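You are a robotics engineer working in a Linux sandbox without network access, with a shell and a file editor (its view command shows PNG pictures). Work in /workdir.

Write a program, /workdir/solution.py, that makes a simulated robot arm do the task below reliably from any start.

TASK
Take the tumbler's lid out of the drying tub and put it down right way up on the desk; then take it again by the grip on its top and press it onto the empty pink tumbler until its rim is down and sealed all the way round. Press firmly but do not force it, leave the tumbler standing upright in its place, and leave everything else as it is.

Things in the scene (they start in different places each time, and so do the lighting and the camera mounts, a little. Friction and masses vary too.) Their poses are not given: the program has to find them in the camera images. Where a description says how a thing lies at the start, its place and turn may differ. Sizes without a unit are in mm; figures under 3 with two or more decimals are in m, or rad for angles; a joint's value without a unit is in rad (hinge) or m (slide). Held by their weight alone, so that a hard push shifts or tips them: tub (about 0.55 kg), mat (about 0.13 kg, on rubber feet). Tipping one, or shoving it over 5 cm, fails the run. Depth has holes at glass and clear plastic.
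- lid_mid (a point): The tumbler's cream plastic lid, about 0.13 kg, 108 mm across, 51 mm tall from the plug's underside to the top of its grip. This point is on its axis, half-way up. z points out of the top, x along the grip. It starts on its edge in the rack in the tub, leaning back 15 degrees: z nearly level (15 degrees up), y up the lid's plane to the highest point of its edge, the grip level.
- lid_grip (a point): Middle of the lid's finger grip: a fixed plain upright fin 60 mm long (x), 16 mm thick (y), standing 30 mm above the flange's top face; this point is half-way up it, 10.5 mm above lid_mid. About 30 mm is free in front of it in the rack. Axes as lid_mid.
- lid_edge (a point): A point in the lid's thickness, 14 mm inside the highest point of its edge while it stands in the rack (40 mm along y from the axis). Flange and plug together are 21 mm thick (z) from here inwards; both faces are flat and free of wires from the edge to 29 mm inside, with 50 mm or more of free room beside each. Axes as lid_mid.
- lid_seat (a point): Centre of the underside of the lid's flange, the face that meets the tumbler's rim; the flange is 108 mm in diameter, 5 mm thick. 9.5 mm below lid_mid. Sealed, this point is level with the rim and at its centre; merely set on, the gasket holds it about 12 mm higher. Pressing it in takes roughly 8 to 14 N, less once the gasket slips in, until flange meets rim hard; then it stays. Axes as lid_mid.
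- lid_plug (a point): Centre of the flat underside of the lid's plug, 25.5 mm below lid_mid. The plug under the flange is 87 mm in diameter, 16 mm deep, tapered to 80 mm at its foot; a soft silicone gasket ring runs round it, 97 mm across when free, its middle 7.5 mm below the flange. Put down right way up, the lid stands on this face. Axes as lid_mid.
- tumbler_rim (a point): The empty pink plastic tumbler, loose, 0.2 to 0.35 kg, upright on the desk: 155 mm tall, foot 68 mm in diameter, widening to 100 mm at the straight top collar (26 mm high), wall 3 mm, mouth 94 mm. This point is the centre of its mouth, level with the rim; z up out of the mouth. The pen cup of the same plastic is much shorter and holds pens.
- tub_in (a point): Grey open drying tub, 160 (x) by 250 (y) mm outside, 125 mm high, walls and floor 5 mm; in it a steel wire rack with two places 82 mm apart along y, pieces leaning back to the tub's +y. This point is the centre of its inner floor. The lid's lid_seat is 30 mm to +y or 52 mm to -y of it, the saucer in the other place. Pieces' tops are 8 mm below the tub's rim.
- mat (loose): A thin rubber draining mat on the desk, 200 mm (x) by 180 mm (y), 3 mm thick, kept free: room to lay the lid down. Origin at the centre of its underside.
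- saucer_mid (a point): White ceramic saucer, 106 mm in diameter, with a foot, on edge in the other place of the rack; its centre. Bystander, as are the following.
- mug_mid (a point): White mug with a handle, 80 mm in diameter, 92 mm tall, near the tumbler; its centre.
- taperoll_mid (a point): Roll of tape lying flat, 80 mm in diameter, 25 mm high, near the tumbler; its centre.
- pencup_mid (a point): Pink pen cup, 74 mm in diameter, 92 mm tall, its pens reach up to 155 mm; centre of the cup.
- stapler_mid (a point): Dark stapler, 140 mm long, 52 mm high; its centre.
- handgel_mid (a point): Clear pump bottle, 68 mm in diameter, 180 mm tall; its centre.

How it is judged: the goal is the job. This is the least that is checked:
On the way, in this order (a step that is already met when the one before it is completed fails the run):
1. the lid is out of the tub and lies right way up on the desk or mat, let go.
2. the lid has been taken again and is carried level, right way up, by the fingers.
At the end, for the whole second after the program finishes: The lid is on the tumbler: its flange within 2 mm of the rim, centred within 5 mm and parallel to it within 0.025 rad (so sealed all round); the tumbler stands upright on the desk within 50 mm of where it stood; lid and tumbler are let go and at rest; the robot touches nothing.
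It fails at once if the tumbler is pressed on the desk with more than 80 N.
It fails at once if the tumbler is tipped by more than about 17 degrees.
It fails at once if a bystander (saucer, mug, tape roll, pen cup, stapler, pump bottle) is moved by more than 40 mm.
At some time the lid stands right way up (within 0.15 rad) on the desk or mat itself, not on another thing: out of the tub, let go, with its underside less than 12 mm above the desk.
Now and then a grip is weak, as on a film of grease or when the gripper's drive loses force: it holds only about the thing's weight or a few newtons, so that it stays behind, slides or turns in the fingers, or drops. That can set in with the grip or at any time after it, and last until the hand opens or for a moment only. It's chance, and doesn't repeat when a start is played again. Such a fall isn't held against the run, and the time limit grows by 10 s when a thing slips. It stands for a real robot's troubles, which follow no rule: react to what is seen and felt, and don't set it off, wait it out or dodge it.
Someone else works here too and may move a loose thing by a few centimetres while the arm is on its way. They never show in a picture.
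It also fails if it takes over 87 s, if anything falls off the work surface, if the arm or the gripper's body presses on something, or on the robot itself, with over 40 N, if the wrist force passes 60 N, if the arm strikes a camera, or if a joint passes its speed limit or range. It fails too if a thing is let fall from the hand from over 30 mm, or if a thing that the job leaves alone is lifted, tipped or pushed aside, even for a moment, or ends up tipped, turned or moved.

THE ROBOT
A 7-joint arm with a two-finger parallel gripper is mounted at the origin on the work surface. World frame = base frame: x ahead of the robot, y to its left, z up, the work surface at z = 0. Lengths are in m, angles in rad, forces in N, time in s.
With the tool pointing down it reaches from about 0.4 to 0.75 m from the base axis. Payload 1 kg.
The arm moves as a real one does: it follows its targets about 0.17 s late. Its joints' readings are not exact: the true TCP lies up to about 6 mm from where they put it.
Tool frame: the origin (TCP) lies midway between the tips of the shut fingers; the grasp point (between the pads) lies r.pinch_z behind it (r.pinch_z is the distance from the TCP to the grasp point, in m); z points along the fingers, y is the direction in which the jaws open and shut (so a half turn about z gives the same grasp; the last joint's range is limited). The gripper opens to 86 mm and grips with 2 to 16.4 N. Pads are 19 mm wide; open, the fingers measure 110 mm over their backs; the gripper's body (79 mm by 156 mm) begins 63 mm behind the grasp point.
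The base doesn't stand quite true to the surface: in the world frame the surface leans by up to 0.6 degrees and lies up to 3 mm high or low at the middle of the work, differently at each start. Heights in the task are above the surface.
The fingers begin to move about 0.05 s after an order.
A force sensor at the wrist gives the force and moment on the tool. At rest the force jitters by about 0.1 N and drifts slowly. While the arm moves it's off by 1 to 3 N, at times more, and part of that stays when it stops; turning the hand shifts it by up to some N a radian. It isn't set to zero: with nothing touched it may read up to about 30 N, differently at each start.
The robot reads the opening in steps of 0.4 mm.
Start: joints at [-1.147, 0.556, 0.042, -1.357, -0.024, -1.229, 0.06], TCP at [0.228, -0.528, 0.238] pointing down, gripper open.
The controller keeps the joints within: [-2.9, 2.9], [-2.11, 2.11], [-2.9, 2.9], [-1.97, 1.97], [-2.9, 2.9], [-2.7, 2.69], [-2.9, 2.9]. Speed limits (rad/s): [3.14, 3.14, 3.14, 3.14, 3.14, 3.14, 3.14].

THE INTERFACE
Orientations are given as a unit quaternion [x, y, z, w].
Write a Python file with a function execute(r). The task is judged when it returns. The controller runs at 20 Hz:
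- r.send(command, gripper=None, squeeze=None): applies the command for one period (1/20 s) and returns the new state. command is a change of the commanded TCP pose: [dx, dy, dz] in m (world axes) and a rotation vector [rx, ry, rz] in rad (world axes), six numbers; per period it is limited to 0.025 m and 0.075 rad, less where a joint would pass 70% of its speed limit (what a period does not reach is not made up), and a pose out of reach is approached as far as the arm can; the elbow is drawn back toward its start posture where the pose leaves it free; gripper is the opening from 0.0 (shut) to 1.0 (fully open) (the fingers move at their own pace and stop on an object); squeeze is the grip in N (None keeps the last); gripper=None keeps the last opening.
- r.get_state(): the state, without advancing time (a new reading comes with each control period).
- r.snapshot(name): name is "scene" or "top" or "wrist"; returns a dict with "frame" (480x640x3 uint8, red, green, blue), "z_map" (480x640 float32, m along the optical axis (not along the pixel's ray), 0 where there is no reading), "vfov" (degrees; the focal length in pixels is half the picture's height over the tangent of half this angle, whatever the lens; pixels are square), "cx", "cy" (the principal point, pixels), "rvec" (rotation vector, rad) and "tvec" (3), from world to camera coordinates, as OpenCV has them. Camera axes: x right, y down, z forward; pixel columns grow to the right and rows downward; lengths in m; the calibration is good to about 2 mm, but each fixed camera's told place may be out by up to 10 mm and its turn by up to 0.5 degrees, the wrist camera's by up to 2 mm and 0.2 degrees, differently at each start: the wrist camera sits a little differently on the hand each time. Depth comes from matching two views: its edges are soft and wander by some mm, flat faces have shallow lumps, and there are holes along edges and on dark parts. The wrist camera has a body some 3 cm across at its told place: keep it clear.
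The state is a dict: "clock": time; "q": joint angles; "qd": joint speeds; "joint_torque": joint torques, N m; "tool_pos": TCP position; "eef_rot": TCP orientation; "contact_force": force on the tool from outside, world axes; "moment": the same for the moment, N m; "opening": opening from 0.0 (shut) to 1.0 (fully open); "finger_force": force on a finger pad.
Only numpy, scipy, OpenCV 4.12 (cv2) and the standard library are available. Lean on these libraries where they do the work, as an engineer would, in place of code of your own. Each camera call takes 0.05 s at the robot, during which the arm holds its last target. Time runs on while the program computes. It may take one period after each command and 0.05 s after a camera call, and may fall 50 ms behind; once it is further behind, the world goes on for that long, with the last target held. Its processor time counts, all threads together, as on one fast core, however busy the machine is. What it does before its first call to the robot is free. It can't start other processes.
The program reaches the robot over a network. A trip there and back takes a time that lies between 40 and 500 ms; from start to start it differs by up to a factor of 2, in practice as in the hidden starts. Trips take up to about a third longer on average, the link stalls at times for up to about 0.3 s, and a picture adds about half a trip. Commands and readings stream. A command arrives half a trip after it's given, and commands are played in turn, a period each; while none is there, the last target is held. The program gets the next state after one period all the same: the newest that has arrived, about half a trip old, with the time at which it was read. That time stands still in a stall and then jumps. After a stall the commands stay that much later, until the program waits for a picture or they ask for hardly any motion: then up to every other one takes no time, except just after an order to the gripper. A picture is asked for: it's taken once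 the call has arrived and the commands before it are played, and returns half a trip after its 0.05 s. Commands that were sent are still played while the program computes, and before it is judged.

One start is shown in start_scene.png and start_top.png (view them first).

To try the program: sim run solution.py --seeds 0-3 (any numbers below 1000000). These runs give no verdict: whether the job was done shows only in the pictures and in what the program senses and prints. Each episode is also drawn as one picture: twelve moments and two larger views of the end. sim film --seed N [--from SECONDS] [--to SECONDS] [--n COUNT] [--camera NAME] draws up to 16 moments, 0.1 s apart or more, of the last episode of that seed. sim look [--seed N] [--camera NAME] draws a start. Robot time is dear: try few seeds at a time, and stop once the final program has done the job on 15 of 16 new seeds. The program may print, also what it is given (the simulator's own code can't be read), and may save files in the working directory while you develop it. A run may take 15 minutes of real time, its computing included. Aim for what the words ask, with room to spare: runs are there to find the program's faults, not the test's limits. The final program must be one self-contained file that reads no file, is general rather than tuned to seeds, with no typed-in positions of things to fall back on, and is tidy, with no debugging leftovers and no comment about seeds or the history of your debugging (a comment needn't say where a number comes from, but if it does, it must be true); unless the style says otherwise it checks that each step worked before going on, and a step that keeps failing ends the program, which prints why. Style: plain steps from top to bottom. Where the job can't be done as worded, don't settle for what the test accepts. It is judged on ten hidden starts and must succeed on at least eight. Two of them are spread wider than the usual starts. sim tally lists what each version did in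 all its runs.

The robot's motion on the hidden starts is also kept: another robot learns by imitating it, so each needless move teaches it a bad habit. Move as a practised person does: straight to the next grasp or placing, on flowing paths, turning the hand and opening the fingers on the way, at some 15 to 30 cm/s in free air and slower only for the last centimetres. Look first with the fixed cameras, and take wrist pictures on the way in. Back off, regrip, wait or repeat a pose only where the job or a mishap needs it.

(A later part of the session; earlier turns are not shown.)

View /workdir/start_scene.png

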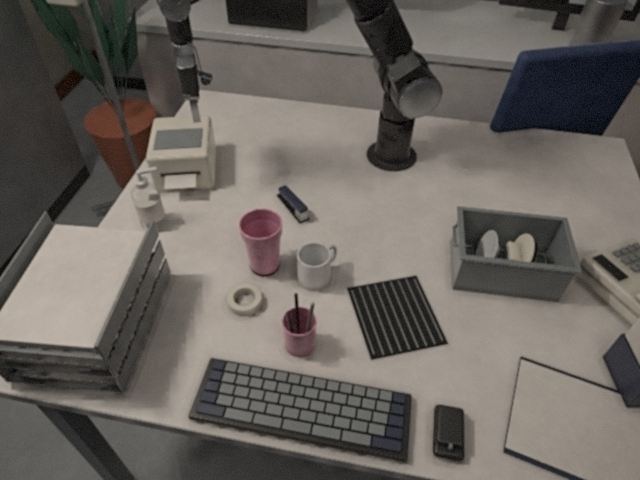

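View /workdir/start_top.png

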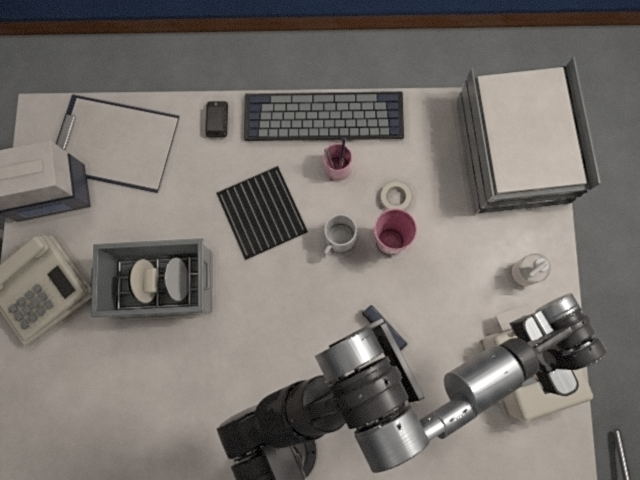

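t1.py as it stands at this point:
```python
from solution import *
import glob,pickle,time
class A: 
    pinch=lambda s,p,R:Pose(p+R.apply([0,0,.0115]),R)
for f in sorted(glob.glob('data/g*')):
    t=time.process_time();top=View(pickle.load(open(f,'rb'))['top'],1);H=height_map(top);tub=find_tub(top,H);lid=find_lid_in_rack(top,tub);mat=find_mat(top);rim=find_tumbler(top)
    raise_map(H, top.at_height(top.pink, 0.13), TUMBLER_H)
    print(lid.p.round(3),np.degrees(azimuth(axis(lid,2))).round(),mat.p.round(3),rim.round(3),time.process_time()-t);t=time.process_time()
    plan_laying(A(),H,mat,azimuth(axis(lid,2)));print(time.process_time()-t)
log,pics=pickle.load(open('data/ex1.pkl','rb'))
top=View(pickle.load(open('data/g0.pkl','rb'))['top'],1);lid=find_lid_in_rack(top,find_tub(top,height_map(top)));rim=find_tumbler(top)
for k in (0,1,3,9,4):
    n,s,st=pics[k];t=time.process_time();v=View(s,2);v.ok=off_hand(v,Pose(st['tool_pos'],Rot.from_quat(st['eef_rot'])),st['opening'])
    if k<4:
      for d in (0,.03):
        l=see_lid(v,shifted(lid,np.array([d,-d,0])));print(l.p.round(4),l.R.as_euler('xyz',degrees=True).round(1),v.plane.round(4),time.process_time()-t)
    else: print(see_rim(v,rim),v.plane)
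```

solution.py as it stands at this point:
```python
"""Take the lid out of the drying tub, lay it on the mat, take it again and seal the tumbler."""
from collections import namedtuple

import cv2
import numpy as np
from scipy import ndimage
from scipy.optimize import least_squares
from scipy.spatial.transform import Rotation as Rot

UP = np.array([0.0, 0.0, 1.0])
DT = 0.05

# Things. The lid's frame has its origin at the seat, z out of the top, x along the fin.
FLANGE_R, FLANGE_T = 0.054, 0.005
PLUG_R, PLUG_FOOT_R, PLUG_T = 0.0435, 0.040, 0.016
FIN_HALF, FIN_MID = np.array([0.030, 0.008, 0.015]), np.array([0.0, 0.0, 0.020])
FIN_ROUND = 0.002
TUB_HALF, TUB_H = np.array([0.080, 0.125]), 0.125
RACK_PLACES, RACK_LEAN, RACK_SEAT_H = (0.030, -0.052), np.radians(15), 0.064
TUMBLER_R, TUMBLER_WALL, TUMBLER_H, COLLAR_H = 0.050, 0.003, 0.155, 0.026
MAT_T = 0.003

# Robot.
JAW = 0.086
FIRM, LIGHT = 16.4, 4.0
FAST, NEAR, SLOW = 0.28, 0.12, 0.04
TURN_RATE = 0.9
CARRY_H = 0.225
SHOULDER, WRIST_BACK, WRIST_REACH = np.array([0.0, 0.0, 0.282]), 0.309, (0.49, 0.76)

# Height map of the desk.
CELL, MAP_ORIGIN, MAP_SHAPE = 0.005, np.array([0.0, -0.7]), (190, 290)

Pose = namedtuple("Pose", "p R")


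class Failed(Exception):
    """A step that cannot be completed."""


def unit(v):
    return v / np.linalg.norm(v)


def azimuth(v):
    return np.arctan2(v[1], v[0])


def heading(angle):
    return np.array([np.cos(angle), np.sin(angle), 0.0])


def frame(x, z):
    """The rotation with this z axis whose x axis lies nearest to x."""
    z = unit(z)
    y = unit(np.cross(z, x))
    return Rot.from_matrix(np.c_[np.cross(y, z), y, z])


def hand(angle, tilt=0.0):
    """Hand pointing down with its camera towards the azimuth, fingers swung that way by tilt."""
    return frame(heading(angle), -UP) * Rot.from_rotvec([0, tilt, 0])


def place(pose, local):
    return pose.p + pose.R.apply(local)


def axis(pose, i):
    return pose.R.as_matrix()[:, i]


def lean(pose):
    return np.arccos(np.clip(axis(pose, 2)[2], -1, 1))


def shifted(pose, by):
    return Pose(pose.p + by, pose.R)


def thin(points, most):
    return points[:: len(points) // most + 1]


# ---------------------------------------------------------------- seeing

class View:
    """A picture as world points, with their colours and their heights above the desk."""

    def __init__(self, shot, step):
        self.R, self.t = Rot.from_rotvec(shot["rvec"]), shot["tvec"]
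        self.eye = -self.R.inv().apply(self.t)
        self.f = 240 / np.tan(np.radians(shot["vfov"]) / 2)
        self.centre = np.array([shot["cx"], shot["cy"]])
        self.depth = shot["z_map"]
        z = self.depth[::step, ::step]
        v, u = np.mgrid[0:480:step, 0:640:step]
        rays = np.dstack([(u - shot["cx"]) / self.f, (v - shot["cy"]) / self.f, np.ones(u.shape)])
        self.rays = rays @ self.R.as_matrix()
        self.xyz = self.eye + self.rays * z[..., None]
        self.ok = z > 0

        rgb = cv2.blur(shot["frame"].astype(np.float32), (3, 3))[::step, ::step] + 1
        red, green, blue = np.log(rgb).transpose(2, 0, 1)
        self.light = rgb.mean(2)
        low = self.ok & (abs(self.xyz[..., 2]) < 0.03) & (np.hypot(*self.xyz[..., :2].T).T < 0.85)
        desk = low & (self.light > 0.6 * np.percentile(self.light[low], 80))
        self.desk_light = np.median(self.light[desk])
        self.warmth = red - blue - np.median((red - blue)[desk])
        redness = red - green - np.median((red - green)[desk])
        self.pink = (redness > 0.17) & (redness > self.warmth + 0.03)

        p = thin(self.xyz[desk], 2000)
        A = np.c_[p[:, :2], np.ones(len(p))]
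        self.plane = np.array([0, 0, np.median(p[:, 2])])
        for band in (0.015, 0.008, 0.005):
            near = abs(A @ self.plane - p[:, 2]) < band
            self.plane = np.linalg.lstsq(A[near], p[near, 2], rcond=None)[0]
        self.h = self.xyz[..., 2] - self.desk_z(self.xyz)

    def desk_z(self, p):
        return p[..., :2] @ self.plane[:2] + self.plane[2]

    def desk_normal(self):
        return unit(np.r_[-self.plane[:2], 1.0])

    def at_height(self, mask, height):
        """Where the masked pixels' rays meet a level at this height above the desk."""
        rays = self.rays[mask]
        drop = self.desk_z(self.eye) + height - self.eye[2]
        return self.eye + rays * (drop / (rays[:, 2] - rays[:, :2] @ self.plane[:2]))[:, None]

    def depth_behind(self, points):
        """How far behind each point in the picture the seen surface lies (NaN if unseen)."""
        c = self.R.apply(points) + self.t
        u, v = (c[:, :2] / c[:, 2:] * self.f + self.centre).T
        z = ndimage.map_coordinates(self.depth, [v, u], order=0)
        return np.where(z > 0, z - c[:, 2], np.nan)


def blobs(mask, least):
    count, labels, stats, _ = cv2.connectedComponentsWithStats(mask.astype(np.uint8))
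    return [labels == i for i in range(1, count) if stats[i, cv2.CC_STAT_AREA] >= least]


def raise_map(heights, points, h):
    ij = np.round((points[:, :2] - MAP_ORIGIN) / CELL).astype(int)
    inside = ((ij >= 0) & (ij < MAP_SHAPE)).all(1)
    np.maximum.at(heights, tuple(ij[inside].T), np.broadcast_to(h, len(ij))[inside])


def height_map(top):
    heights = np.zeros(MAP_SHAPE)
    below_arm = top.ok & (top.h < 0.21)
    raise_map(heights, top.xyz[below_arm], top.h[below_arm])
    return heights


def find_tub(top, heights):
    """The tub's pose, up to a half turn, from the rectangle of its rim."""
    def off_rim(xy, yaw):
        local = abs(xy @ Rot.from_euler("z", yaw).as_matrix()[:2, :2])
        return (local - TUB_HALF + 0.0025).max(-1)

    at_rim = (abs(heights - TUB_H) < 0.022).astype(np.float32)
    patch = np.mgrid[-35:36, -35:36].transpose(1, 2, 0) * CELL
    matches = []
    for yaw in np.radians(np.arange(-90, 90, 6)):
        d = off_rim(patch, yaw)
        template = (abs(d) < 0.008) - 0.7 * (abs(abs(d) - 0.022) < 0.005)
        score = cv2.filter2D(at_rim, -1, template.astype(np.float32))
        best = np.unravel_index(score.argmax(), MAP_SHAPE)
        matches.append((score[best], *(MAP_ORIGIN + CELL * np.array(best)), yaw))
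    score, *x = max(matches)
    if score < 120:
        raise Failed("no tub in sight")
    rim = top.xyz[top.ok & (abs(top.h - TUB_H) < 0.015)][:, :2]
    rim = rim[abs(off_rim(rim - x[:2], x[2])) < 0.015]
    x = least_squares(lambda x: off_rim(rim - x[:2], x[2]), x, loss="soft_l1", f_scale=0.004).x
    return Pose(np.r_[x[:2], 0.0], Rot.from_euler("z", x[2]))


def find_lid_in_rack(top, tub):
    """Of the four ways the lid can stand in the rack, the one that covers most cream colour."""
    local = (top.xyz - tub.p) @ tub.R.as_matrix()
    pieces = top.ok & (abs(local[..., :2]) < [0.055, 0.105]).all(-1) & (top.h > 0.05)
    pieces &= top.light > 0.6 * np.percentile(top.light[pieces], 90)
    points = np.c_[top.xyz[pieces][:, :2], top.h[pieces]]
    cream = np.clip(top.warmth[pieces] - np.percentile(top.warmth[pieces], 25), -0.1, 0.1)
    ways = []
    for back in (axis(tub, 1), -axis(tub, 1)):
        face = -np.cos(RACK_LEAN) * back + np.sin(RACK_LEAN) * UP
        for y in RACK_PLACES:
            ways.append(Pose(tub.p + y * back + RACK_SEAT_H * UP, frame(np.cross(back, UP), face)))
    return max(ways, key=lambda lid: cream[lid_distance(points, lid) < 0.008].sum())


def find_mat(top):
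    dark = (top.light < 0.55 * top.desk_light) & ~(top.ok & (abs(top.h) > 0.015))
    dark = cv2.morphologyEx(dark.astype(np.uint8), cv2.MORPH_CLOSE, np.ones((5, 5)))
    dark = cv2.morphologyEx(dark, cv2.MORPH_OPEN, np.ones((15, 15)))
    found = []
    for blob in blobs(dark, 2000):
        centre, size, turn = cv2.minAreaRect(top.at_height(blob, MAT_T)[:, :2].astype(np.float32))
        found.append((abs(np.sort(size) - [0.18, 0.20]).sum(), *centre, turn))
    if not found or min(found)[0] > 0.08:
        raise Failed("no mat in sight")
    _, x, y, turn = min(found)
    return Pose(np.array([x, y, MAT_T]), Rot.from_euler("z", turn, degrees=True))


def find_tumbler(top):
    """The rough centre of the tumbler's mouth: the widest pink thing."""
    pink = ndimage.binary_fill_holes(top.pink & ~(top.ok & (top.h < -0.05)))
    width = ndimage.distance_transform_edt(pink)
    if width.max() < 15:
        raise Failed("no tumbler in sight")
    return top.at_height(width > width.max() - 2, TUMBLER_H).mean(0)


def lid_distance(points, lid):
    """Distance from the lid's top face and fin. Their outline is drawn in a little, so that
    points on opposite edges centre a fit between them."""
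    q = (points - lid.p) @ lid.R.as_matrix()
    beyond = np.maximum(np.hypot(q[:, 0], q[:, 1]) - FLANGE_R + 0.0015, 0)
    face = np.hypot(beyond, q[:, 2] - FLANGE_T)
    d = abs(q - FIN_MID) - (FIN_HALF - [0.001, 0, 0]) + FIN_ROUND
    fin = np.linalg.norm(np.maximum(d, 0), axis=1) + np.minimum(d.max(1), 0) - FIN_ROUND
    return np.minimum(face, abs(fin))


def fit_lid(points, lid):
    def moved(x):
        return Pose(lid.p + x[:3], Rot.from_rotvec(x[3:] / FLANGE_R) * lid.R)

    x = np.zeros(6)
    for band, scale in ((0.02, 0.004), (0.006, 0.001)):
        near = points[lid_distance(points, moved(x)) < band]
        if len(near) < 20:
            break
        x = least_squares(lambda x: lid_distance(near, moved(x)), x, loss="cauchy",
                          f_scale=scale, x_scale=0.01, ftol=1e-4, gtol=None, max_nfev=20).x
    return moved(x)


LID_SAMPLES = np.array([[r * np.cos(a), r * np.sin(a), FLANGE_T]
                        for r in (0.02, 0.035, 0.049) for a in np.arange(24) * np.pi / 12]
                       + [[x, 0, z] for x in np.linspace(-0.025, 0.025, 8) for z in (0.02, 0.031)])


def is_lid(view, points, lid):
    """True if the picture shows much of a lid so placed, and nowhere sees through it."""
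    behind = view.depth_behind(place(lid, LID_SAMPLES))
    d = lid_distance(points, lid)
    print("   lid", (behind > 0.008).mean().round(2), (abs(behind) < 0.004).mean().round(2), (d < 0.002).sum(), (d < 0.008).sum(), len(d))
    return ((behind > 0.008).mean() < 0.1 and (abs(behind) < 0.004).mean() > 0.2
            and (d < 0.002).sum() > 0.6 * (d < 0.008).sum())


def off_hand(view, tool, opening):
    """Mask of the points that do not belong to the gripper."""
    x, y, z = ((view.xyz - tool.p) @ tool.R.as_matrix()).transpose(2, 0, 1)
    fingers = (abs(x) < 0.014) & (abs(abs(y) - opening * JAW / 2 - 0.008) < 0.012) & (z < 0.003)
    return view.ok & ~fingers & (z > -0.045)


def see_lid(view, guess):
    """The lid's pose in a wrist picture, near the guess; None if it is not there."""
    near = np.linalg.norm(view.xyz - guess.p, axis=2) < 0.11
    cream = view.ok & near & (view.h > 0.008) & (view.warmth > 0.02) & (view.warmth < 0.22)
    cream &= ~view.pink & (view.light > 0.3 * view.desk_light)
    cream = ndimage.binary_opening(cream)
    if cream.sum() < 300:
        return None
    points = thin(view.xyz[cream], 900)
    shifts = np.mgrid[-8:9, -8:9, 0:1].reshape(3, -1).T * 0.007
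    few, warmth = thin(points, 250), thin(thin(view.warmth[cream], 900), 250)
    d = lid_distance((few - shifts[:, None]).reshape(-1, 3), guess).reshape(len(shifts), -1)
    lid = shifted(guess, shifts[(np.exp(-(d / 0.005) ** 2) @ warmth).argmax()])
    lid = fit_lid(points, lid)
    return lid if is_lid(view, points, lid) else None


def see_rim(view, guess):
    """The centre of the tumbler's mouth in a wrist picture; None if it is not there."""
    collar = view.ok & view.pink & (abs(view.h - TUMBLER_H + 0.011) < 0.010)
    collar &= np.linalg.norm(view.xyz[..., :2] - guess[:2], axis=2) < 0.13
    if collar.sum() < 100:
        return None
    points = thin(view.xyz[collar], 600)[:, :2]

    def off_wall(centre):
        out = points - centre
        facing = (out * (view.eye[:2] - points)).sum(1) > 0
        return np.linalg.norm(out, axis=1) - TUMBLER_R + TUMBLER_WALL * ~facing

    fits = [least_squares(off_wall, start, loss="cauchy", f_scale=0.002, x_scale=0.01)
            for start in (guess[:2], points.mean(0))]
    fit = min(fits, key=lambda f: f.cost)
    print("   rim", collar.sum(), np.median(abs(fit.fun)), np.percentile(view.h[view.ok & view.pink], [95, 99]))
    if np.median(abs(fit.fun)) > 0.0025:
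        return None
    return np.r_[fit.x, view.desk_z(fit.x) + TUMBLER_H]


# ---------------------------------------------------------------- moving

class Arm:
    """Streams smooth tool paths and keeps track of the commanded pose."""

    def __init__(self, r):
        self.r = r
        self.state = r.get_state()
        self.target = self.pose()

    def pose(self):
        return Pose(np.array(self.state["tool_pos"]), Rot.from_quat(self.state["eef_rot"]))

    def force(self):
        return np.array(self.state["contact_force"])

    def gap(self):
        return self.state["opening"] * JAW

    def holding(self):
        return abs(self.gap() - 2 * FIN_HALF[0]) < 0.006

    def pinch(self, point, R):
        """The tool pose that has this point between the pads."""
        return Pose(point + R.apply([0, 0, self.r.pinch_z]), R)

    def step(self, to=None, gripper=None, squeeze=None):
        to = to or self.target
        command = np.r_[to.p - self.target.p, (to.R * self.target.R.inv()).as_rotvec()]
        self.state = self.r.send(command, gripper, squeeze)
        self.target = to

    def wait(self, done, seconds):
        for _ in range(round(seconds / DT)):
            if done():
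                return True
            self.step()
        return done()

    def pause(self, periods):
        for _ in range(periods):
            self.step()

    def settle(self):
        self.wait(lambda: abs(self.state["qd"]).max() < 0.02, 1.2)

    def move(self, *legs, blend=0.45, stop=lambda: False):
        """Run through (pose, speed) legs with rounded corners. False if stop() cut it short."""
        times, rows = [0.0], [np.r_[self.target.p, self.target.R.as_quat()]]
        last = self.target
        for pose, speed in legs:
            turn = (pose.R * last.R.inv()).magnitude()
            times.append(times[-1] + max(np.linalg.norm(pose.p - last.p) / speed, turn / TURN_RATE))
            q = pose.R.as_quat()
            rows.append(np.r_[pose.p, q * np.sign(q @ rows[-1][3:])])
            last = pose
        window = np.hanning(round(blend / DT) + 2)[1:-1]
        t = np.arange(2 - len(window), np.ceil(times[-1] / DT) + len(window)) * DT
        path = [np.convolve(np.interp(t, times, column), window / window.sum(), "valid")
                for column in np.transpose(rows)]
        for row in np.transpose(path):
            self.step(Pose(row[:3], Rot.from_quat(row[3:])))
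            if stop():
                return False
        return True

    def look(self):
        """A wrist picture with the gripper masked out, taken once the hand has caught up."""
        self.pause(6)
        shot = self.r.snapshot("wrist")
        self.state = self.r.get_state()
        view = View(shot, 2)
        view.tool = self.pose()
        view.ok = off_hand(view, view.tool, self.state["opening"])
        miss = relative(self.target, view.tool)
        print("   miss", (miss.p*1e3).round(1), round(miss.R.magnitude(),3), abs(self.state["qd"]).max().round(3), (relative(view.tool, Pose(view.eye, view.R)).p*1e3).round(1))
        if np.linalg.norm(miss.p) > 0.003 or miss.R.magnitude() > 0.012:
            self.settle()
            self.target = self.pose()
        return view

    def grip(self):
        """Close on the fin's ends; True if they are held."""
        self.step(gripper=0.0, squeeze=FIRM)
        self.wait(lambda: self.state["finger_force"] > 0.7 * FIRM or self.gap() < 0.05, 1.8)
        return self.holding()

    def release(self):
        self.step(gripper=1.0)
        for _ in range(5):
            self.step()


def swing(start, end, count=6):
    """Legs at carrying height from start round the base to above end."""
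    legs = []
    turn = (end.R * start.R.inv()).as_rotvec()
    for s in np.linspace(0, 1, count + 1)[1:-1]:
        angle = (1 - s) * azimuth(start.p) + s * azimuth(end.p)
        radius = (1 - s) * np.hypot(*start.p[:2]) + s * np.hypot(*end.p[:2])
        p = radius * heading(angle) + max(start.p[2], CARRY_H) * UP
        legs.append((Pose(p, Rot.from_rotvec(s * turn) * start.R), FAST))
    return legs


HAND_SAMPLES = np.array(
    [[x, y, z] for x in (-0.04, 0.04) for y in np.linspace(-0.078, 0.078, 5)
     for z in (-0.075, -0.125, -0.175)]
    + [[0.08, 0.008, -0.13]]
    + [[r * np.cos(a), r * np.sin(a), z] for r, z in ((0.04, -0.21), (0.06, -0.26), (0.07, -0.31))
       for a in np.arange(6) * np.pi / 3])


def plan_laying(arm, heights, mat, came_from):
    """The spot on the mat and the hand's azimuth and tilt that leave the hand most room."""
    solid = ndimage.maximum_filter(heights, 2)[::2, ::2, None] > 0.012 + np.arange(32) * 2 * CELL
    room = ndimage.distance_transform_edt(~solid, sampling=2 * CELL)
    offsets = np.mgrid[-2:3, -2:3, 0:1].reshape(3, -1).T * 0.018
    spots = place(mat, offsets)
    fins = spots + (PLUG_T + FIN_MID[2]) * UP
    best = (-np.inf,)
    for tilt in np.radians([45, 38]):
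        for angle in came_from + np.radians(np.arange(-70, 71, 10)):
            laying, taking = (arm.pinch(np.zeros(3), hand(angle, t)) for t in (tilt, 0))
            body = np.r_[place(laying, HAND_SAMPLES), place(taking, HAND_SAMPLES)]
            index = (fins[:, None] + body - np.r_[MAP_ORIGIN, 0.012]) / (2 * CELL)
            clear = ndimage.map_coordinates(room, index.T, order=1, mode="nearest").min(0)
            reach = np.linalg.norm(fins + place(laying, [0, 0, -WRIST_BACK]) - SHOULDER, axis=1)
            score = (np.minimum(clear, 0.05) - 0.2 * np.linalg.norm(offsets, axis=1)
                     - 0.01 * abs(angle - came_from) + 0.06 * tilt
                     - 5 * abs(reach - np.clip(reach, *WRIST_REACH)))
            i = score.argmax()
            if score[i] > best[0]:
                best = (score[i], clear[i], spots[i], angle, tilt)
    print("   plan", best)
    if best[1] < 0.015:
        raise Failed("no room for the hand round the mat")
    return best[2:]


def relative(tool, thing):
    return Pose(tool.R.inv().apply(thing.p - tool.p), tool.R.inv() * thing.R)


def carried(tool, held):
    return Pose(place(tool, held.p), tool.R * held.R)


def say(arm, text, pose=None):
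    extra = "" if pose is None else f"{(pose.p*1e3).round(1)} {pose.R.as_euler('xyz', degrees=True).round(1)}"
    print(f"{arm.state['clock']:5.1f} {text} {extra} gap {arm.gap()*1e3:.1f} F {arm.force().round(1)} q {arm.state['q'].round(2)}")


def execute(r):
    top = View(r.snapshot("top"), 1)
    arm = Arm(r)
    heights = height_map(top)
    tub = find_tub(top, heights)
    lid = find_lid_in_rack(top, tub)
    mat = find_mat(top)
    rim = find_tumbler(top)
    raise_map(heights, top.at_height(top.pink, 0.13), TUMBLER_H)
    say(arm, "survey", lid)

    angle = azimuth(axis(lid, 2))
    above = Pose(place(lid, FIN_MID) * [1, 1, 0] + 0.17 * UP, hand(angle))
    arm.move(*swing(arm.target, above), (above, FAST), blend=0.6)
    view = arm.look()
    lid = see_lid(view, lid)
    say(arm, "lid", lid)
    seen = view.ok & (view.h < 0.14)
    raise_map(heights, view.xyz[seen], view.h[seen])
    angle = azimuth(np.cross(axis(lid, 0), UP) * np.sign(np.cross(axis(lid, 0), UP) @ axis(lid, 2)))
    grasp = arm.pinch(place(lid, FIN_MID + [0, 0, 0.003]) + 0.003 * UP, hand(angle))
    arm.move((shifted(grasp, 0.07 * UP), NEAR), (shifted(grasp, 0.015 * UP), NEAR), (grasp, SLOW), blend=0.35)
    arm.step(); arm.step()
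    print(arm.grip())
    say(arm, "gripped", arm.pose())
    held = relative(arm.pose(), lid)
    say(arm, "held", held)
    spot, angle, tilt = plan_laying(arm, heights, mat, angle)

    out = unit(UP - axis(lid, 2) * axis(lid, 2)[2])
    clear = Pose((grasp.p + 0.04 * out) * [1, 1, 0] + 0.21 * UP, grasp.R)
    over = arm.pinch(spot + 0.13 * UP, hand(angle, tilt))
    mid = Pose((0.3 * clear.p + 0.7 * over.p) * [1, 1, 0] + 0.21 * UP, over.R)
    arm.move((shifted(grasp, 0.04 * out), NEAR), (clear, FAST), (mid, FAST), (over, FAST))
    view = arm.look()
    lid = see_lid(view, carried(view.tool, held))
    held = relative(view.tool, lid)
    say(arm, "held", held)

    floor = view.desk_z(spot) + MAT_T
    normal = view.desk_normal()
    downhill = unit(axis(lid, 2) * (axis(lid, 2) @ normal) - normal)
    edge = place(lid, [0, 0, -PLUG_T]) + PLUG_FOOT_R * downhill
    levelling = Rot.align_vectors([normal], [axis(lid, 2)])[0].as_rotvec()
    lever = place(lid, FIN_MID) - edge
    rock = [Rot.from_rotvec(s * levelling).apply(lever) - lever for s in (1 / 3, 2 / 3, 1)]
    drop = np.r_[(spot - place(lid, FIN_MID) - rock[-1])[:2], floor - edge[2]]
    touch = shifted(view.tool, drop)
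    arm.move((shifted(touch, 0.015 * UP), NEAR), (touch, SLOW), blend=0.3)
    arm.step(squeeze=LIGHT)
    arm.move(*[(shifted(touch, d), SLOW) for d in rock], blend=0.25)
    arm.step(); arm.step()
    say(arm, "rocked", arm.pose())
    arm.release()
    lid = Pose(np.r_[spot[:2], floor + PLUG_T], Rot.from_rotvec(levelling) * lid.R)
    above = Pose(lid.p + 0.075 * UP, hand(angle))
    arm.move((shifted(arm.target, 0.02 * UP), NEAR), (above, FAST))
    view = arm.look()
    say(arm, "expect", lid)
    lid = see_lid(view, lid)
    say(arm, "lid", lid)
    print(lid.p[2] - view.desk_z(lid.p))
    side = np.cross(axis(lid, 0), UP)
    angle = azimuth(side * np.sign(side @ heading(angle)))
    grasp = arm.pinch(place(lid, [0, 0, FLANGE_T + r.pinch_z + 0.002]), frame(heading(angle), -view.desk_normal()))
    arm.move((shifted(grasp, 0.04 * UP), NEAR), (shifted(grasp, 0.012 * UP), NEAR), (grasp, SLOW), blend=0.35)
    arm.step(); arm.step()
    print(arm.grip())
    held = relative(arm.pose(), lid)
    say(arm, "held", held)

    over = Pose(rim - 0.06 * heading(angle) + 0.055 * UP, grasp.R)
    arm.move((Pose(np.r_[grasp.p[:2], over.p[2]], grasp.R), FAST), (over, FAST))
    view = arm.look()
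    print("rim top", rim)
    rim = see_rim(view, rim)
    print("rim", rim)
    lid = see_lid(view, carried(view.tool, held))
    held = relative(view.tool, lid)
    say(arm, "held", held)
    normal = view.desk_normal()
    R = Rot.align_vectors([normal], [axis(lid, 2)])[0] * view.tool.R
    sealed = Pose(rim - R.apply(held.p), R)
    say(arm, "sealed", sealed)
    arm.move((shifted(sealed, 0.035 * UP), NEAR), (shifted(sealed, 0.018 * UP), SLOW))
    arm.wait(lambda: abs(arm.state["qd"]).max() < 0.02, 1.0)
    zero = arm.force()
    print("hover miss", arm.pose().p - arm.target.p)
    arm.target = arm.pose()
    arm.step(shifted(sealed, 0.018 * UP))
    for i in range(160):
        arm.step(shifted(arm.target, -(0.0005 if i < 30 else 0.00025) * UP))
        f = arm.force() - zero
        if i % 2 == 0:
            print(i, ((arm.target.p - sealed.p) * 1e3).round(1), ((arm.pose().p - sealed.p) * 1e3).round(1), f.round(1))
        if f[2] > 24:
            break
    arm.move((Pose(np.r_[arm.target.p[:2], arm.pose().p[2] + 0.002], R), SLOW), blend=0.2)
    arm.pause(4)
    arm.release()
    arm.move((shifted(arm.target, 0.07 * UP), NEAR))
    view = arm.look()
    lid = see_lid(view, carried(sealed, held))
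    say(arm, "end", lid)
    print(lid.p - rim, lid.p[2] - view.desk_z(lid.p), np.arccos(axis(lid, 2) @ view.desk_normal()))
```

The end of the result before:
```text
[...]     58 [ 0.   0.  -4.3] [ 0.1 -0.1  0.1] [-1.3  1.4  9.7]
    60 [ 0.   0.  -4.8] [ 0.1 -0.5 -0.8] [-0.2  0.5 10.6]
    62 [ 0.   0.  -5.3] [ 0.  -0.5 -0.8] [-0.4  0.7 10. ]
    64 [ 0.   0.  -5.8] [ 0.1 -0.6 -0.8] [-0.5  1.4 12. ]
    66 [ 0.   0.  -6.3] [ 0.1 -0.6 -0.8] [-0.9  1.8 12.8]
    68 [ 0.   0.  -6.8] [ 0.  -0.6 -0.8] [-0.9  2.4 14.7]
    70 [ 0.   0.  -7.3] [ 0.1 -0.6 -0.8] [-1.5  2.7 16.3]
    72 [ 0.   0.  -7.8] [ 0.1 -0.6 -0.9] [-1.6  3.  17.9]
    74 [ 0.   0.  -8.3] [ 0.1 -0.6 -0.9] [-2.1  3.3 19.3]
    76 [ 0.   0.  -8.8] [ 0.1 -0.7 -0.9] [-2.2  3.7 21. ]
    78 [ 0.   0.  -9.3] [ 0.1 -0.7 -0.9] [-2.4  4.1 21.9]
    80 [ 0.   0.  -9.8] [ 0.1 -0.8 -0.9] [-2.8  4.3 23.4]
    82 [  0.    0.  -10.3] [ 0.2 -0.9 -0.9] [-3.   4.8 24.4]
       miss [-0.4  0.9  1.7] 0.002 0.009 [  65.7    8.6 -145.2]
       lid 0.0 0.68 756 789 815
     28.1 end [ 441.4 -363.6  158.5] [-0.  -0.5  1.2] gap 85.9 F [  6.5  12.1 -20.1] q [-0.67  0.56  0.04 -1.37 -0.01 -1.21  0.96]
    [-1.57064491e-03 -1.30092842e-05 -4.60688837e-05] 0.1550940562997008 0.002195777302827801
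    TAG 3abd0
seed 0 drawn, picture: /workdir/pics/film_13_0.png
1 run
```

```bash
cd /workdir; cp solution.py v1.py; python3 - <<'E'
s=open('solution.py').read()
head=s[:s.index('LID_SAMPLES =')]
head=head.replace('''def thin(points''','''def relative(tool, thing):
    return Pose(tool.R.inv().apply(thing.p - tool.p), tool.R.inv() * thing.R)


def carried(tool, held):
    return Pose(place(tool, held.p), tool.R * held.R)


def wrap(angle):
    return (angle + np.pi) % (2 * np.pi) - np.pi


def at_z(p, z):
    return np.r_[p[:2], z]


def thin(points''')
head=head.replace("PLUG_R, PLUG_FOOT_R, PLUG_T = 0.0435, 0.040, 0.016","PLUG_FOOT_R, PLUG_T = 0.040, 0.016")
head=head.replace("TUMBLER_H, COLLAR_H = 0.050, 0.003, 0.155, 0.026","TUMBLER_H = 0.050, 0.003, 0.155")
head=head.replace("CARRY_H = 0.225\n","CARRY_H = 0.225\nBODY_BACK = 0.063\nPRESS_ENOUGH, PRESS_MOST = 20.0, 30.0\nTRIES, LAST_START = 4, 72.0\n")
tail='''LID_SAMPLES = np.array([[r * np.cos(a), r * np.sin(a), FLANGE_T]
                        for r in (0.02, 0.035, 0.049) for a in np.arange(24) * np.pi / 12]
                       + [[x, 0, z] for x in np.linspace(-0.025, 0.025, 8) for z in (0.02, 0.031)])


def is_lid(view, points, lid):
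    """True if the picture shows much of a lid so placed, and nowhere sees through it."""
    behind = view.depth_behind(place(lid, LID_SAMPLES))
    d = lid_distance(points, lid)
    on_fin = (d < 0.003) & ((points - lid.p) @ axis(lid, 2) > 0.015)
    return ((behind > 0.008).mean() < 0.08 and (abs(behind) < 0.004).mean() > 0.12
            and (d < 0.0025).sum() > 0.65 * (d < 0.008).sum() and on_fin.sum() > 15)


def lid_candidates(view, points):
    """Poses that take one of the larger flat faces among the points for the lid's top."""
    rng = np.random.default_rng(0)
    rest = points
    for _ in range(3):
        if len(rest) < 60:
            return
        a, b, c = rest[rng.integers(len(rest), size=(3, 100))]
        normals = np.cross(b - a, c - a) + 1e-12
        normals /= np.linalg.norm(normals, axis=1, keepdims=True)
        flat = abs(rest @ normals.T - (a * normals).sum(1)) < 0.0015
        i = flat.sum(0).argmax()
        face, rest = rest[flat[:, i]], rest[~flat[:, i]]
        z = normals[i] * np.sign(normals[i] @ (view.eye - a[i]))
        above = (points - a[i]) @ z
        fin = points[(above > 0.008) & (above < 0.034)]
        if len(fin) > 20:
            fin = fin - np.outer((fin - a[i]) @ z, z)
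            x = np.linalg.svd(fin - fin.mean(0), full_matrices=False)[2][0]
            for middle in (fin.mean(0), face.mean(0)):
                yield Pose(middle - FLANGE_T * z, frame(x, z))


def see_lid(view, guess):
    """The lid's pose in a wrist picture, sought first near the guess; None if it is not there."""
    cream = view.ok & ~view.pink & (view.h > 0.008) & (view.light > 0.3 * view.desk_light)
    cream = ndimage.binary_opening(cream & (view.warmth > 0.02) & (view.warmth < 0.22))
    away = np.linalg.norm(view.xyz - guess.p, axis=2)

    near = cream & (away < 0.11)
    if near.sum() > 300:
        points = thin(view.xyz[near], 900)
        few, warmth = thin(view.xyz[near], 250), thin(view.warmth[near], 250)
        shifts = np.mgrid[-8:9, -8:9, 0:1].reshape(3, -1).T * 0.007
        d = lid_distance((few - shifts[:, None]).reshape(-1, 3), guess).reshape(len(shifts), -1)
        lid = fit_lid(points, shifted(guess, shifts[(np.exp(-(d / 0.005) ** 2) @ warmth).argmax()]))
        if is_lid(view, points, lid):
            return lid

    for blob in sorted(blobs(cream, 300), key=lambda blob: away[blob].mean())[:4]:
        points = thin(view.xyz[blob], 600)
        for candidate in lid_candidates(view, points):
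            lid = fit_lid(points, candidate)
            if is_lid(view, points, lid):
                return lid
    return None


def see_rim(view, guess):
    """The centre of the tumbler's mouth in a wrist picture; None if it is not there."""
    collar = view.ok & view.pink & (abs(view.h - TUMBLER_H + 0.011) < 0.010)
    collar &= np.linalg.norm(view.xyz[..., :2] - guess[:2], axis=2) < 0.13
    if collar.sum() < 200:
        return None
    points = thin(view.xyz[collar], 600)[:, :2]

    def off_wall(centre):
        out = points - centre
        inner_face = (out * (view.eye[:2] - points)).sum(1) < 0
        return np.linalg.norm(out, axis=1) - TUMBLER_R + TUMBLER_WALL * inner_face

    starts = [points.mean(0) + 0.03 * heading(a)[:2] for a in np.arange(3) * 2 * np.pi / 3]
    fit = min((least_squares(off_wall, start, loss="cauchy", f_scale=0.002, x_scale=0.01)
               for start in [guess[:2]] + starts), key=lambda fit: fit.cost)
    sectors = np.histogram(azimuth((points - fit.x).T), 12, (-np.pi, np.pi))[0]
    if np.median(abs(fit.fun)) > 0.002 or (sectors > 5).sum() < 5:
        return None
    return at_z(fit.x, view.desk_z(fit.x) + TUMBLER_H)


def lies_flat(view, lid):
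    return lean(lid) < 0.1 and lid.p[2] - PLUG_T - view.desk_z(lid.p) < 0.009


def widest_gap(view, lid):
    """How far the highest part of the flange stands above the level of the tumbler's rim."""
    slope = np.linalg.norm(np.cross(axis(lid, 2), view.desk_normal()))
    return lid.p[2] - view.desk_z(lid.p) - TUMBLER_H + FLANGE_R * slope


# ---------------------------------------------------------------- moving

class Arm:
    """Streams smooth tool paths and keeps track of the commanded pose."""

    def __init__(self, r):
        self.r = r
        self.state = r.get_state()
        self.target = self.pose()

    def pose(self):
        return Pose(np.array(self.state["tool_pos"]), Rot.from_quat(self.state["eef_rot"]))

    def force(self):
        return np.array(self.state["contact_force"])

    def gap(self):
        return self.state["opening"] * JAW

    def empty(self):
        return self.gap() < 0.010

    def pinch(self, point, R):
        """The tool pose that has this point between the pads."""
        return Pose(point + R.apply([0, 0, self.r.pinch_z]), R)

    def step(self, to=None, gripper=None, squeeze=None):
        to = to or self.target
        command = np.r_[to.p - self.target.p, (to.R * self.target.R.inv()).as_rotvec()]
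        self.state = self.r.send(command, gripper, squeeze)
        self.target = to

    def pause(self, periods):
        for _ in range(periods):
            self.step()

    def wait(self, done, seconds):
        for _ in range(round(seconds / DT)):
            if done():
                break
            self.step()

    def move(self, *legs, blend=0.45, stop=lambda: False):
        """Run through (pose, speed) legs with rounded corners. False if stop() cut it short."""
        times, rows = [0.0], [np.r_[self.target.p, self.target.R.as_quat()]]
        last = self.target
        for pose, speed in legs:
            turn = (pose.R * last.R.inv()).magnitude()
            times.append(times[-1] + max(np.linalg.norm(pose.p - last.p) / speed, turn / TURN_RATE))
            q = pose.R.as_quat()
            rows.append(np.r_[pose.p, q * np.sign(q @ rows[-1][3:])])
            last = pose
        window = np.hanning(round(blend / DT) + 2)[1:-1]
        t = np.arange(2 - len(window), np.ceil(times[-1] / DT) + len(window)) * DT
        path = [np.convolve(np.interp(t, times, column), window / window.sum(), "valid")
                for column in np.transpose(rows)]
        for row in np.transpose(path):
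            self.step(Pose(row[:3], Rot.from_quat(row[3:])))
            if stop():
                return False
        return True

    def travel(self, to):
        """Go to a pose: directly if it is close, else round the base above everything."""
        start, legs = self.target, []
        distance = np.linalg.norm((to.p - start.p)[:2])
        if distance > 0.08:
            z = max(start.p[2], to.p[2], CARRY_H)
            turn = (to.R * start.R.inv()).as_rotvec()
            for s in np.linspace(0, 1 - min(0.12 / distance, 0.3), 6):
                angle = (1 - s) * azimuth(start.p) + s * azimuth(to.p)
                radius = (1 - s) * np.hypot(*start.p[:2]) + s * np.hypot(*to.p[:2])
                R = Rot.from_rotvec(s * turn) * start.R
                legs.append((Pose(at_z(radius * heading(angle), z), R), FAST))
        self.move(*legs, (to, FAST), blend=0.6)

    def look(self):
        """A wrist picture with the gripper masked out, taken once the hand has caught up."""
        self.pause(6)
        shot = self.r.snapshot("wrist")
        self.state = self.r.get_state()
        view = View(shot, 2)
        view.tool = self.pose()
        x, y, z = ((view.xyz - view.tool.p) @ view.tool.R.as_matrix()).transpose(2, 0, 1)
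        fingers = (abs(x) < 0.014) & (abs(abs(y) - self.gap() / 2 - 0.008) < 0.012) & (z < 0.003)
        view.ok &= ~fingers & (z > -0.045)

        # Near a joint's limit the controller drops part of a command: start afresh from the reading.
        miss = relative(self.target, view.tool)
        if np.linalg.norm(miss.p) > 0.004 or miss.R.magnitude() > 0.015:
            self.wait(lambda: abs(self.state["qd"]).max() < 0.02, 1.2)
            self.target = self.pose()
        return view

    def take(self, grasp):
        """Go down to the grasp and close the fingers; True if they hold something."""
        free = self.force()
        back = -axis(grasp, 2)
        rise = (self.target.p - grasp.p) @ back
        if not self.move((shifted(grasp, 0.65 * rise * back), NEAR),
                         (shifted(grasp, 0.012 * back), NEAR), (grasp, SLOW),
                         blend=0.35, stop=lambda: np.linalg.norm(self.force() - free) > 15):
            return False
        self.pause(2)
        self.step(gripper=0.0, squeeze=FIRM)
        self.wait(lambda: self.gap() < JAW - 0.006, 1.5)
        self.target = self.pose()  # at rest and touching nothing, the hand is on its target
        self.wait(lambda: self.state["finger_force"] > 1 or self.empty(), 1.5)
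        self.pause(1)
        return not self.empty()

    def release(self):
        self.step(gripper=1.0)
        self.pause(4)


# ---------------------------------------------------------------- planning

HAND_SAMPLES = np.array(
    [[x, y, z] for x in (-0.04, 0.04) for y in np.linspace(-0.078, 0.078, 5)
     for z in (-0.075, -0.125, -0.175)]
    + [[0.08, 0.008, -0.13], [0, -0.055, -0.03], [0, 0.055, -0.03]]
    + [[r * np.cos(a), r * np.sin(a), z] for r, z in ((0.04, -0.21), (0.06, -0.26), (0.07, -0.31))
       for a in np.arange(6) * np.pi / 3])


class Desk:
    """What the top camera shows of the desk before the arm moves."""

    def __init__(self, top):
        self.heights = height_map(top)
        self.tub = find_tub(top, self.heights)
        self.lid = find_lid_in_rack(top, self.tub)
        self.mat = find_mat(top)
        self.rim = find_tumbler(top)
        # Thin rims and pens read too low from so far away.
        raise_map(self.heights, top.at_height(top.pink, TUMBLER_H), TUMBLER_H)
        self.measure_room()

    def measure_room(self):
        levels = 0.012 + np.arange(32) * 2 * CELL
        solid = ndimage.maximum_filter(self.heights, 2)[::2, ::2, None] > levels
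        self.free = ndimage.distance_transform_edt(~solid, sampling=2 * CELL)

    def add_tub(self, view):
        """Add the tub's rim where a wrist picture shows it now."""
        rim = view.ok & (abs(view.h - TUB_H) < 0.006)
        raise_map(self.heights, view.xyz[rim], TUB_H)
        self.measure_room()

    def room(self, points):
        """The least distance of each set of points from the things on the desk."""
        index = (points - np.r_[MAP_ORIGIN, 0.012]) / (2 * CELL)
        at = np.moveaxis(index, -1, 0)
        return ndimage.map_coordinates(self.free, at, order=1, mode="nearest").min(-1)


def strain(angle, p):
    """How far the hand's azimuth asks the last joint to turn past what is comfortable."""
    return np.maximum(abs(wrap(angle - azimuth(p.T))) - 2.5, 0)


def plan_laying(arm, desk, lid_lean):
    """The spot on the mat and the hand's azimuth and tilt that leave the hand room and reach."""
    came_from = azimuth(axis(arm.target, 0))
    offsets = np.mgrid[-2:3, -2:3, 0:1].reshape(3, -1).T * 0.018
    spots = place(desk.mat, offsets)
    fins = spots + (PLUG_T + FIN_MID[2]) * UP
    plans = []
    for tilt in np.minimum(np.radians([45, 38]), lid_lean):
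        for angle in came_from + np.radians(np.arange(-150, 151, 10)):
            laying, taking = (arm.pinch(np.zeros(3), hand(angle, t)) for t in (tilt, 0))
            body = np.r_[place(laying, HAND_SAMPLES), place(taking, HAND_SAMPLES)]
            room = desk.room(fins[:, None] + body)
            reach = np.linalg.norm(fins + place(laying, [0, 0, -WRIST_BACK]) - SHOULDER, axis=1)
            score = (np.minimum(room, 0.045) - 0.15 * np.linalg.norm(offsets, axis=1)
                     - 0.012 * abs(angle - came_from) + 0.04 * tilt - 0.1 * strain(angle, spots)
                     - 5 * abs(reach - np.clip(reach, *WRIST_REACH)))
            i = score.argmax()
            plans.append((score[i], room[i], spots[i], angle, tilt))
    _, room, spot, angle, tilt = max(plans, key=lambda plan: plan[0])
    trace(arm, f"plan room {room:.3f} spot {spot.round(3)} az {np.degrees(angle):.0f} tilt {np.degrees(tilt):.0f}")
    if room < 0.012:
        raise Failed("there is no room for the hand round the mat")
    return spot, angle, tilt


def grip_azimuth(arm, desk, lid):
    """Where the hand's camera side faces for a grasp from above on the lid's fin."""
    if lean(lid) > 0.6:
        return azimuth(axis(lid, 2))
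    now = azimuth(axis(arm.target, 0))

    def score(angle):
        body = place(arm.pinch(place(lid, FIN_MID), hand(angle)), HAND_SAMPLES)
        return (min(desk.room(body), 0.02) - 0.01 * abs(wrap(angle - now))
                - 0.03 * strain(angle, lid.p))

    return max(azimuth(axis(lid, 0)) + np.arange(4) * np.pi / 2, key=score)


def viewpoint(arm, desk, lid):
    """The pose above the lid from which the hand looks at it and then goes down to it."""
    fin = place(lid, FIN_MID)
    height = 0.105 if lean(lid) > 0.6 else 0.055
    return Pose(fin + height * UP, hand(grip_azimuth(arm, desk, lid)))


# ---------------------------------------------------------------- the steps

def sight_lid(arm, desk, guess):
    """Go above the lid and measure it. If it is not where it was expected, search from higher up."""
    arm.travel(viewpoint(arm, desk, guess))
    view = arm.look()
    lid = see_lid(view, guess)
    for spot in (guess.p, desk.tub.p, desk.mat.p, desk.rim):
        if lid is None:
            arm.travel(Pose(at_z(spot, CARRY_H + 0.03), hand(azimuth(spot) - np.pi / 2)))
            view = arm.look()
            lid = see_lid(view, guess)
    if lid is None:
        raise Failed("the lid's top is nowhere in sight")
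    better = viewpoint(arm, desk, lid)
    offset = relative(better, view.tool)
    if np.linalg.norm(offset.p) > 0.06 or offset.R.magnitude() > 0.6:
        arm.travel(better)
        view = arm.look()
        lid = see_lid(view, lid) or lid
    trace(arm, "lid", lid)
    return view, lid


def lost(arm, where, text):
    """React to a failed grip: open the hand and give the place at which to look for the lid."""
    print(f"{arm.state['clock']:.1f} s: {text}")
    arm.release()
    arm.move((shifted(arm.target, max(where.p[2] + 0.1 - arm.target.p[2], 0) * UP), NEAR))
    return where


def lay_down(arm, desk, view, lid):
    """Take the lid by its fin and lay it on the mat. Returns where it should now be.

    The hand cannot lie flat so near the desk. It tilts part of the way, sets the plug's
    edge on the mat and, with a light grip, rocks the lid flat between the pads."""
    grasp = arm.pinch(place(lid, FIN_MID + [0, 0, 0.003]) + 0.003 * UP,
                      hand(grip_azimuth(arm, desk, lid)))
    if (abs(relative(desk.tub, lid).p[:2]) < TUB_HALF + 0.03).all():
        lowest = view.desk_z(lid.p) + TUB_H + 0.005 - BODY_BACK - arm.r.pinch_z
        grasp = Pose(at_z(grasp.p, max(grasp.p[2], lowest)), grasp.R)
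    desk.add_tub(view)
    if not arm.take(grasp):
        return lost(arm, lid, "missed the lid")
    held = relative(arm.target, lid)

    spot, angle, tilt = plan_laying(arm, desk, lean(lid))
    along_rack = unit(UP - axis(lid, 2) * axis(lid, 2)[2]) if lean(lid) > 1.0 else UP
    freed = shifted(arm.target, 0.04 * along_rack)
    clear = Pose(at_z(freed.p, CARRY_H), freed.R)
    over = arm.pinch(spot + 0.15 * UP, hand(angle, tilt))
    across = Pose(at_z(0.2 * clear.p + 0.8 * over.p, CARRY_H), over.R)
    if not arm.move((freed, NEAR), (clear, FAST), (across, FAST), (over, FAST), stop=arm.empty):
        return lost(arm, Pose(at_z(arm.pose().p, lid.p[2]), lid.R), "the lid slipped")

    view = arm.look()
    normal, floor = view.desk_normal(), view.desk_z(spot) + MAT_T
    lid = carried(view.tool, held)
    lid = see_lid(view, lid) or lid
    held = relative(view.tool, lid)
    trace(arm, "held", held)
    laid = Pose(at_z(spot, floor + PLUG_T), frame(axis(lid, 0), normal))
    if arm.empty():
        return lost(arm, laid, "the lid slipped")

    # A lid that has swung in the fingers needs less tilt of the hand.
    swung = min(np.arcsin(axis(lid, 2) @ heading(angle)), 0)
    tool = arm.pinch(np.zeros(3), hand(angle, max(tilt + swung, 0)))
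    lid = carried(tool, held)
    downhill = unit(axis(lid, 2) * (axis(lid, 2) @ normal) - normal)
    edge = place(lid, [0, 0, -PLUG_T]) + PLUG_FOOT_R * downhill
    levelling = Rot.align_vectors([normal], [axis(lid, 2)])[0].as_rotvec()
    rocked = [Rot.from_rotvec(s * levelling).apply(-edge) for s in np.linspace(0, 1, 4)]
    contact = at_z(spot - rocked[-1], floor)
    touch, *rock = [arm.pinch(contact + p, tool.R) for p in rocked]
    if not arm.move((shifted(touch, 0.012 * UP), NEAR), (touch, SLOW), blend=0.3, stop=arm.empty):
        return lost(arm, laid, "the lid slipped")
    arm.step(squeeze=LIGHT)
    arm.move(*[(pose, SLOW) for pose in rock], blend=0.25)
    arm.pause(2)
    arm.release()
    arm.move((shifted(arm.target, 0.02 * UP), NEAR), (viewpoint(arm, desk, laid), FAST))
    return laid


def press(arm, sealed):
    """Push the held lid down to the sealed pose until the rim pushes back hard, then ease off."""
    inward = -heading(azimuth(sealed.p))
    free, yielded = arm.force(), np.zeros(3)
    height = arm.target.p[2] - sealed.p[2]
    while height > -0.012:
        above = arm.pose().p[2] - sealed.p[2]
        if above > 0.016:
            free += 0.3 * (arm.force() - free)
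        push = arm.force() - free
        if push[2] > PRESS_MOST or (push[2] > PRESS_ENOUGH and above < 0.001):
            break
        # Under load the arm springs outwards: lean against that, and give way to side forces.
        if push[2] > 4:
            yielded = np.clip(yielded + 0.0004 * DT * at_z(push, 0), -0.003, 0.003)
        load = np.interp(-height, [-0.013, -0.006, 0.002, 0.012], [0, 0.002, 0.002, 0.005])
        height -= DT * (0.010 if height > 0 else 0.005)
        arm.step(shifted(sealed, height * UP + load * inward + yielded))
        if DEBUG: print("     ", round(height*1e3,1), ((arm.pose().p - sealed.p)*1e3).round(1), push.round(1)) if round(arm.state["clock"]/DT) % 4 == 0 else 0
    arm.pause(3)
    arm.move((Pose(arm.pose().p + 0.001 * UP, sealed.R), SLOW), blend=0.25)
    arm.pause(3)


def put_on(arm, desk, view, lid):
    """Take the lid by its grip and press it onto the tumbler. Returns where it should now be."""
    normal = view.desk_normal()
    in_mouth = np.linalg.norm((lid.p - desk.rim)[:2]) < 0.008 and widest_gap(view, lid) < 0.018
    angle = grip_azimuth(arm, desk, lid)
    R = frame(heading(angle), -(normal if lean(lid) < 0.1 else axis(lid, 2)))
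    if not arm.take(Pose(place(lid, [0, 0, FLANGE_T + 0.002]), R)):
        return lost(arm, lid, "missed the lid")
    held = relative(arm.target, lid)

    if not in_mouth:
        # Stop just short of the tumbler, where the camera sees its mouth past the lid.
        way = azimuth(desk.rim - lid.p)
        angle += wrap(way - angle) - np.clip(wrap(way - angle), -0.7, 0.7)
        angle -= np.sign(wrap(angle - azimuth(desk.rim))) * strain(angle, desk.rim)
        short = Pose(desk.rim - 0.06 * heading(angle) + 0.055 * UP, frame(heading(angle), -normal))
        lifted = Pose(at_z(arm.target.p, short.p[2]), arm.target.R)
        if not arm.move((lifted, FAST), (short, FAST), blend=0.6, stop=arm.empty):
            return lost(arm, Pose(at_z(arm.pose().p, lid.p[2]), lid.R), "the lid slipped")
        view = arm.look()
        rim = see_rim(view, desk.rim)
        if rim is None:
            arm.move((shifted(short, 0.04 * UP - 0.05 * heading(angle)), NEAR))
            view = arm.look()
            rim = see_rim(view, desk.rim)
        if rim is None:
            raise Failed("the tumbler's mouth is not in sight")
        trace(arm, f"rim {(rim*1e3).round(1)} moved {((rim-desk.rim)*1e3).round(1)}")
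        desk.rim, normal = rim, unit(normal + view.desk_normal())
        if arm.empty():
            return lost(arm, Pose(at_z(arm.pose().p, lid.p[2]), lid.R), "the lid slipped")
        lid = carried(view.tool, held)
        held = relative(view.tool, see_lid(view, lid) or lid)
        trace(arm, "held", held)

    R = arm.target.R
    if not in_mouth:
        R = Rot.align_vectors([normal], [(R * held.R).apply(UP)])[0] * R
    sealed = Pose(desk.rim - R.apply(held.p), R)
    seated = carried(sealed, held)
    if not in_mouth and not arm.move((shifted(sealed, 0.032 * UP), NEAR),
                                     (shifted(sealed, 0.016 * UP), SLOW), stop=arm.empty):
        return lost(arm, seated, "the lid slipped")
    press(arm, sealed)
    arm.release()
    return seated


DEBUG = True
def trace(arm, text, pose=None):
    extra = "" if pose is None else f"{(pose.p*1e3).round(1)} {pose.R.as_euler('xyz', degrees=True).round(1)}"
    print(f"{arm.state['clock']:5.1f} {text} {extra} gap {arm.gap()*1e3:.1f} q {arm.state['q'].round(1)}")


def attempts(arm, job):
    """Allow a step a few tries, as long as there is time for one more."""
    for attempt in range(TRIES):
        if arm.state["clock"] > LAST_START:
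            raise Failed(f"no time is left to {job}")
        yield attempt
    raise Failed(f"could not {job} in {TRIES} tries")


def do_job(r):
    # Find everything from above, then go and measure the lid from close by.
    desk = Desk(View(r.snapshot("top"), 1))
    arm = Arm(r)
    trace(arm, "survey", desk.lid)
    view, lid = sight_lid(arm, desk, desk.lid)

    # Take the lid out of the tub and lay it right way up on the mat.
    for _ in attempts(arm, "lay the lid down"):
        view, lid = sight_lid(arm, desk, lay_down(arm, desk, view, lid))
        if lies_flat(view, lid):
            break

    # Take it again by its grip and press it onto the tumbler.
    for _ in attempts(arm, "seal the tumbler"):
        step = put_on if lean(lid) < 0.6 else lay_down
        view, lid = sight_lid(arm, desk, step(arm, desk, view, lid))
        gap = widest_gap(view, lid)
        trace(arm, f"gap {gap*1e3:.1f} off {((lid.p-desk.rim)*1e3).round(1)}")
        if abs(gap) < 0.002 and np.linalg.norm((lid.p - desk.rim)[:2]) < 0.02:
            break
    print(f"Sealed: the flange stands at most {max(gap, 0) * 1000:.1f} mm above the rim.")


def execute(r):
    try:
        do_job(r)
    except Failed as why:
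        print(f"Stopped: {why}.")
'''
s=head+tail
s=s.replace('''        self.move(*legs, (to, FAST), blend=0.6)''','''        if np.linalg.norm(to.p - start.p) > 0.002 or (to.R * start.R.inv()).magnitude() > 0.01:
            self.move(*legs, (to, FAST), blend=0.6)''')
open('solution.py','w').write(s)
E
cat > t1.py <<'E'
from solution import *
import solution
import glob,pickle,time
solution.trace=lambda a,t,p=None:print(t)
class A: 
    pinch=lambda s,p,R:Pose(p+R.apply([0,0,.0115]),R)
for f in sorted(glob.glob('data/g*')):
    d=Desk(View(pickle.load(open(f,'rb'))['top'],1));a=A();a.target=Pose(0,hand(azimuth(axis(d.lid,2))));print(np.degrees(azimuth(axis(d.lid,2))).round(),end=' ')
    plan_laying(a,d,1.3)
log,pics=pickle.load(open('data/r_3abd0.pkl','rb'))
class R:
    def __init__(s,sh,st):s.sh,s.st=sh,st
    get_state=lambda s:s.st
    snapshot=lambda s,n:s.sh
    send=lambda s,*a:s.st
P=[(s,st) for n,s,st,_ in pics[1:]]+[(s,st) for i,(n,s,st) in enumerate(pickle.load(open('data/ex1.pkl','rb'))[1]) if n=='wrist']
for s,st in P:
    v=Arm(R(s,st)).look();t=time.process_time();l=see_lid(v,Pose(v.tool.p+[.3,0,0],Rot.identity()));print(l and (l.p.round(4),l.R.as_euler('xyz',degrees=True).round(1)),round(time.process_time()-t,2),see_rim(v,np.array([.45,-.35,0])))
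E
OMP_NUM_THREADS=1 OPENBLAS_NUM_THREADS=1 python3 t1.py
```

```text
-111.0 plan room 0.041 spot [ 0.541 -0.098  0.003] az -91 tilt 45
-102.0 plan room 0.019 spot [ 0.587 -0.052  0.003] az -102 tilt 38
-88.0 plan room 0.046 spot [0.483 0.006 0.003] az -88 tilt 38
-131.0 plan room 0.042 spot [ 0.587 -0.058  0.003] az -131 tilt 38
-101.0 plan room 0.043 spot [ 0.535 -0.076  0.003] az -81 tilt 45
-82.0 plan room 0.042 spot [ 0.451 -0.039  0.003] az -92 tilt 45
-85.0 plan room 0.041 spot [ 0.598 -0.079  0.003] az -85 tilt 38
-72.0 plan room 0.042 spot [ 0.522 -0.008  0.003] az -72 tilt 45
(array([0.5009, 0.3245, 0.0718]), array([-74.8,   0.3, 159.1])) 0.03 None
(array([ 0.5412, -0.0845,  0.1118]), array([30.6, -0.7, -0.7])) 0.03 None
(array([ 0.5398, -0.1021,  0.0243]), array([-1.000e-01,  5.000e-01,  1.785e+02])) 0.03 None
(array([ 0.4501, -0.2974,  0.209 ]), array([ -0.2,   0.6, 178.3])) 0.13 [ 0.44293753 -0.36356523  0.15854807]
(array([ 0.4411, -0.3635,  0.1585]), array([-0. , -0.5,  1.5])) 0.02 None
(array([0.5018, 0.3246, 0.0717]), array([-75. ,   0. , 159.2])) 0.03 None
(array([0.5009, 0.3246, 0.0718]), array([-74.8,   0.4, 159. ])) 0.03 None
(array([0.5024, 0.3256, 0.0786]), array([ 73.4,  19.7, -27.1])) 0.04 None
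None 0.04 [ 0.44349021 -0.36221852  0.15410834]
None 0.01 None
None 0.05 [ 0.44329702 -0.36406636  0.15801778]
```

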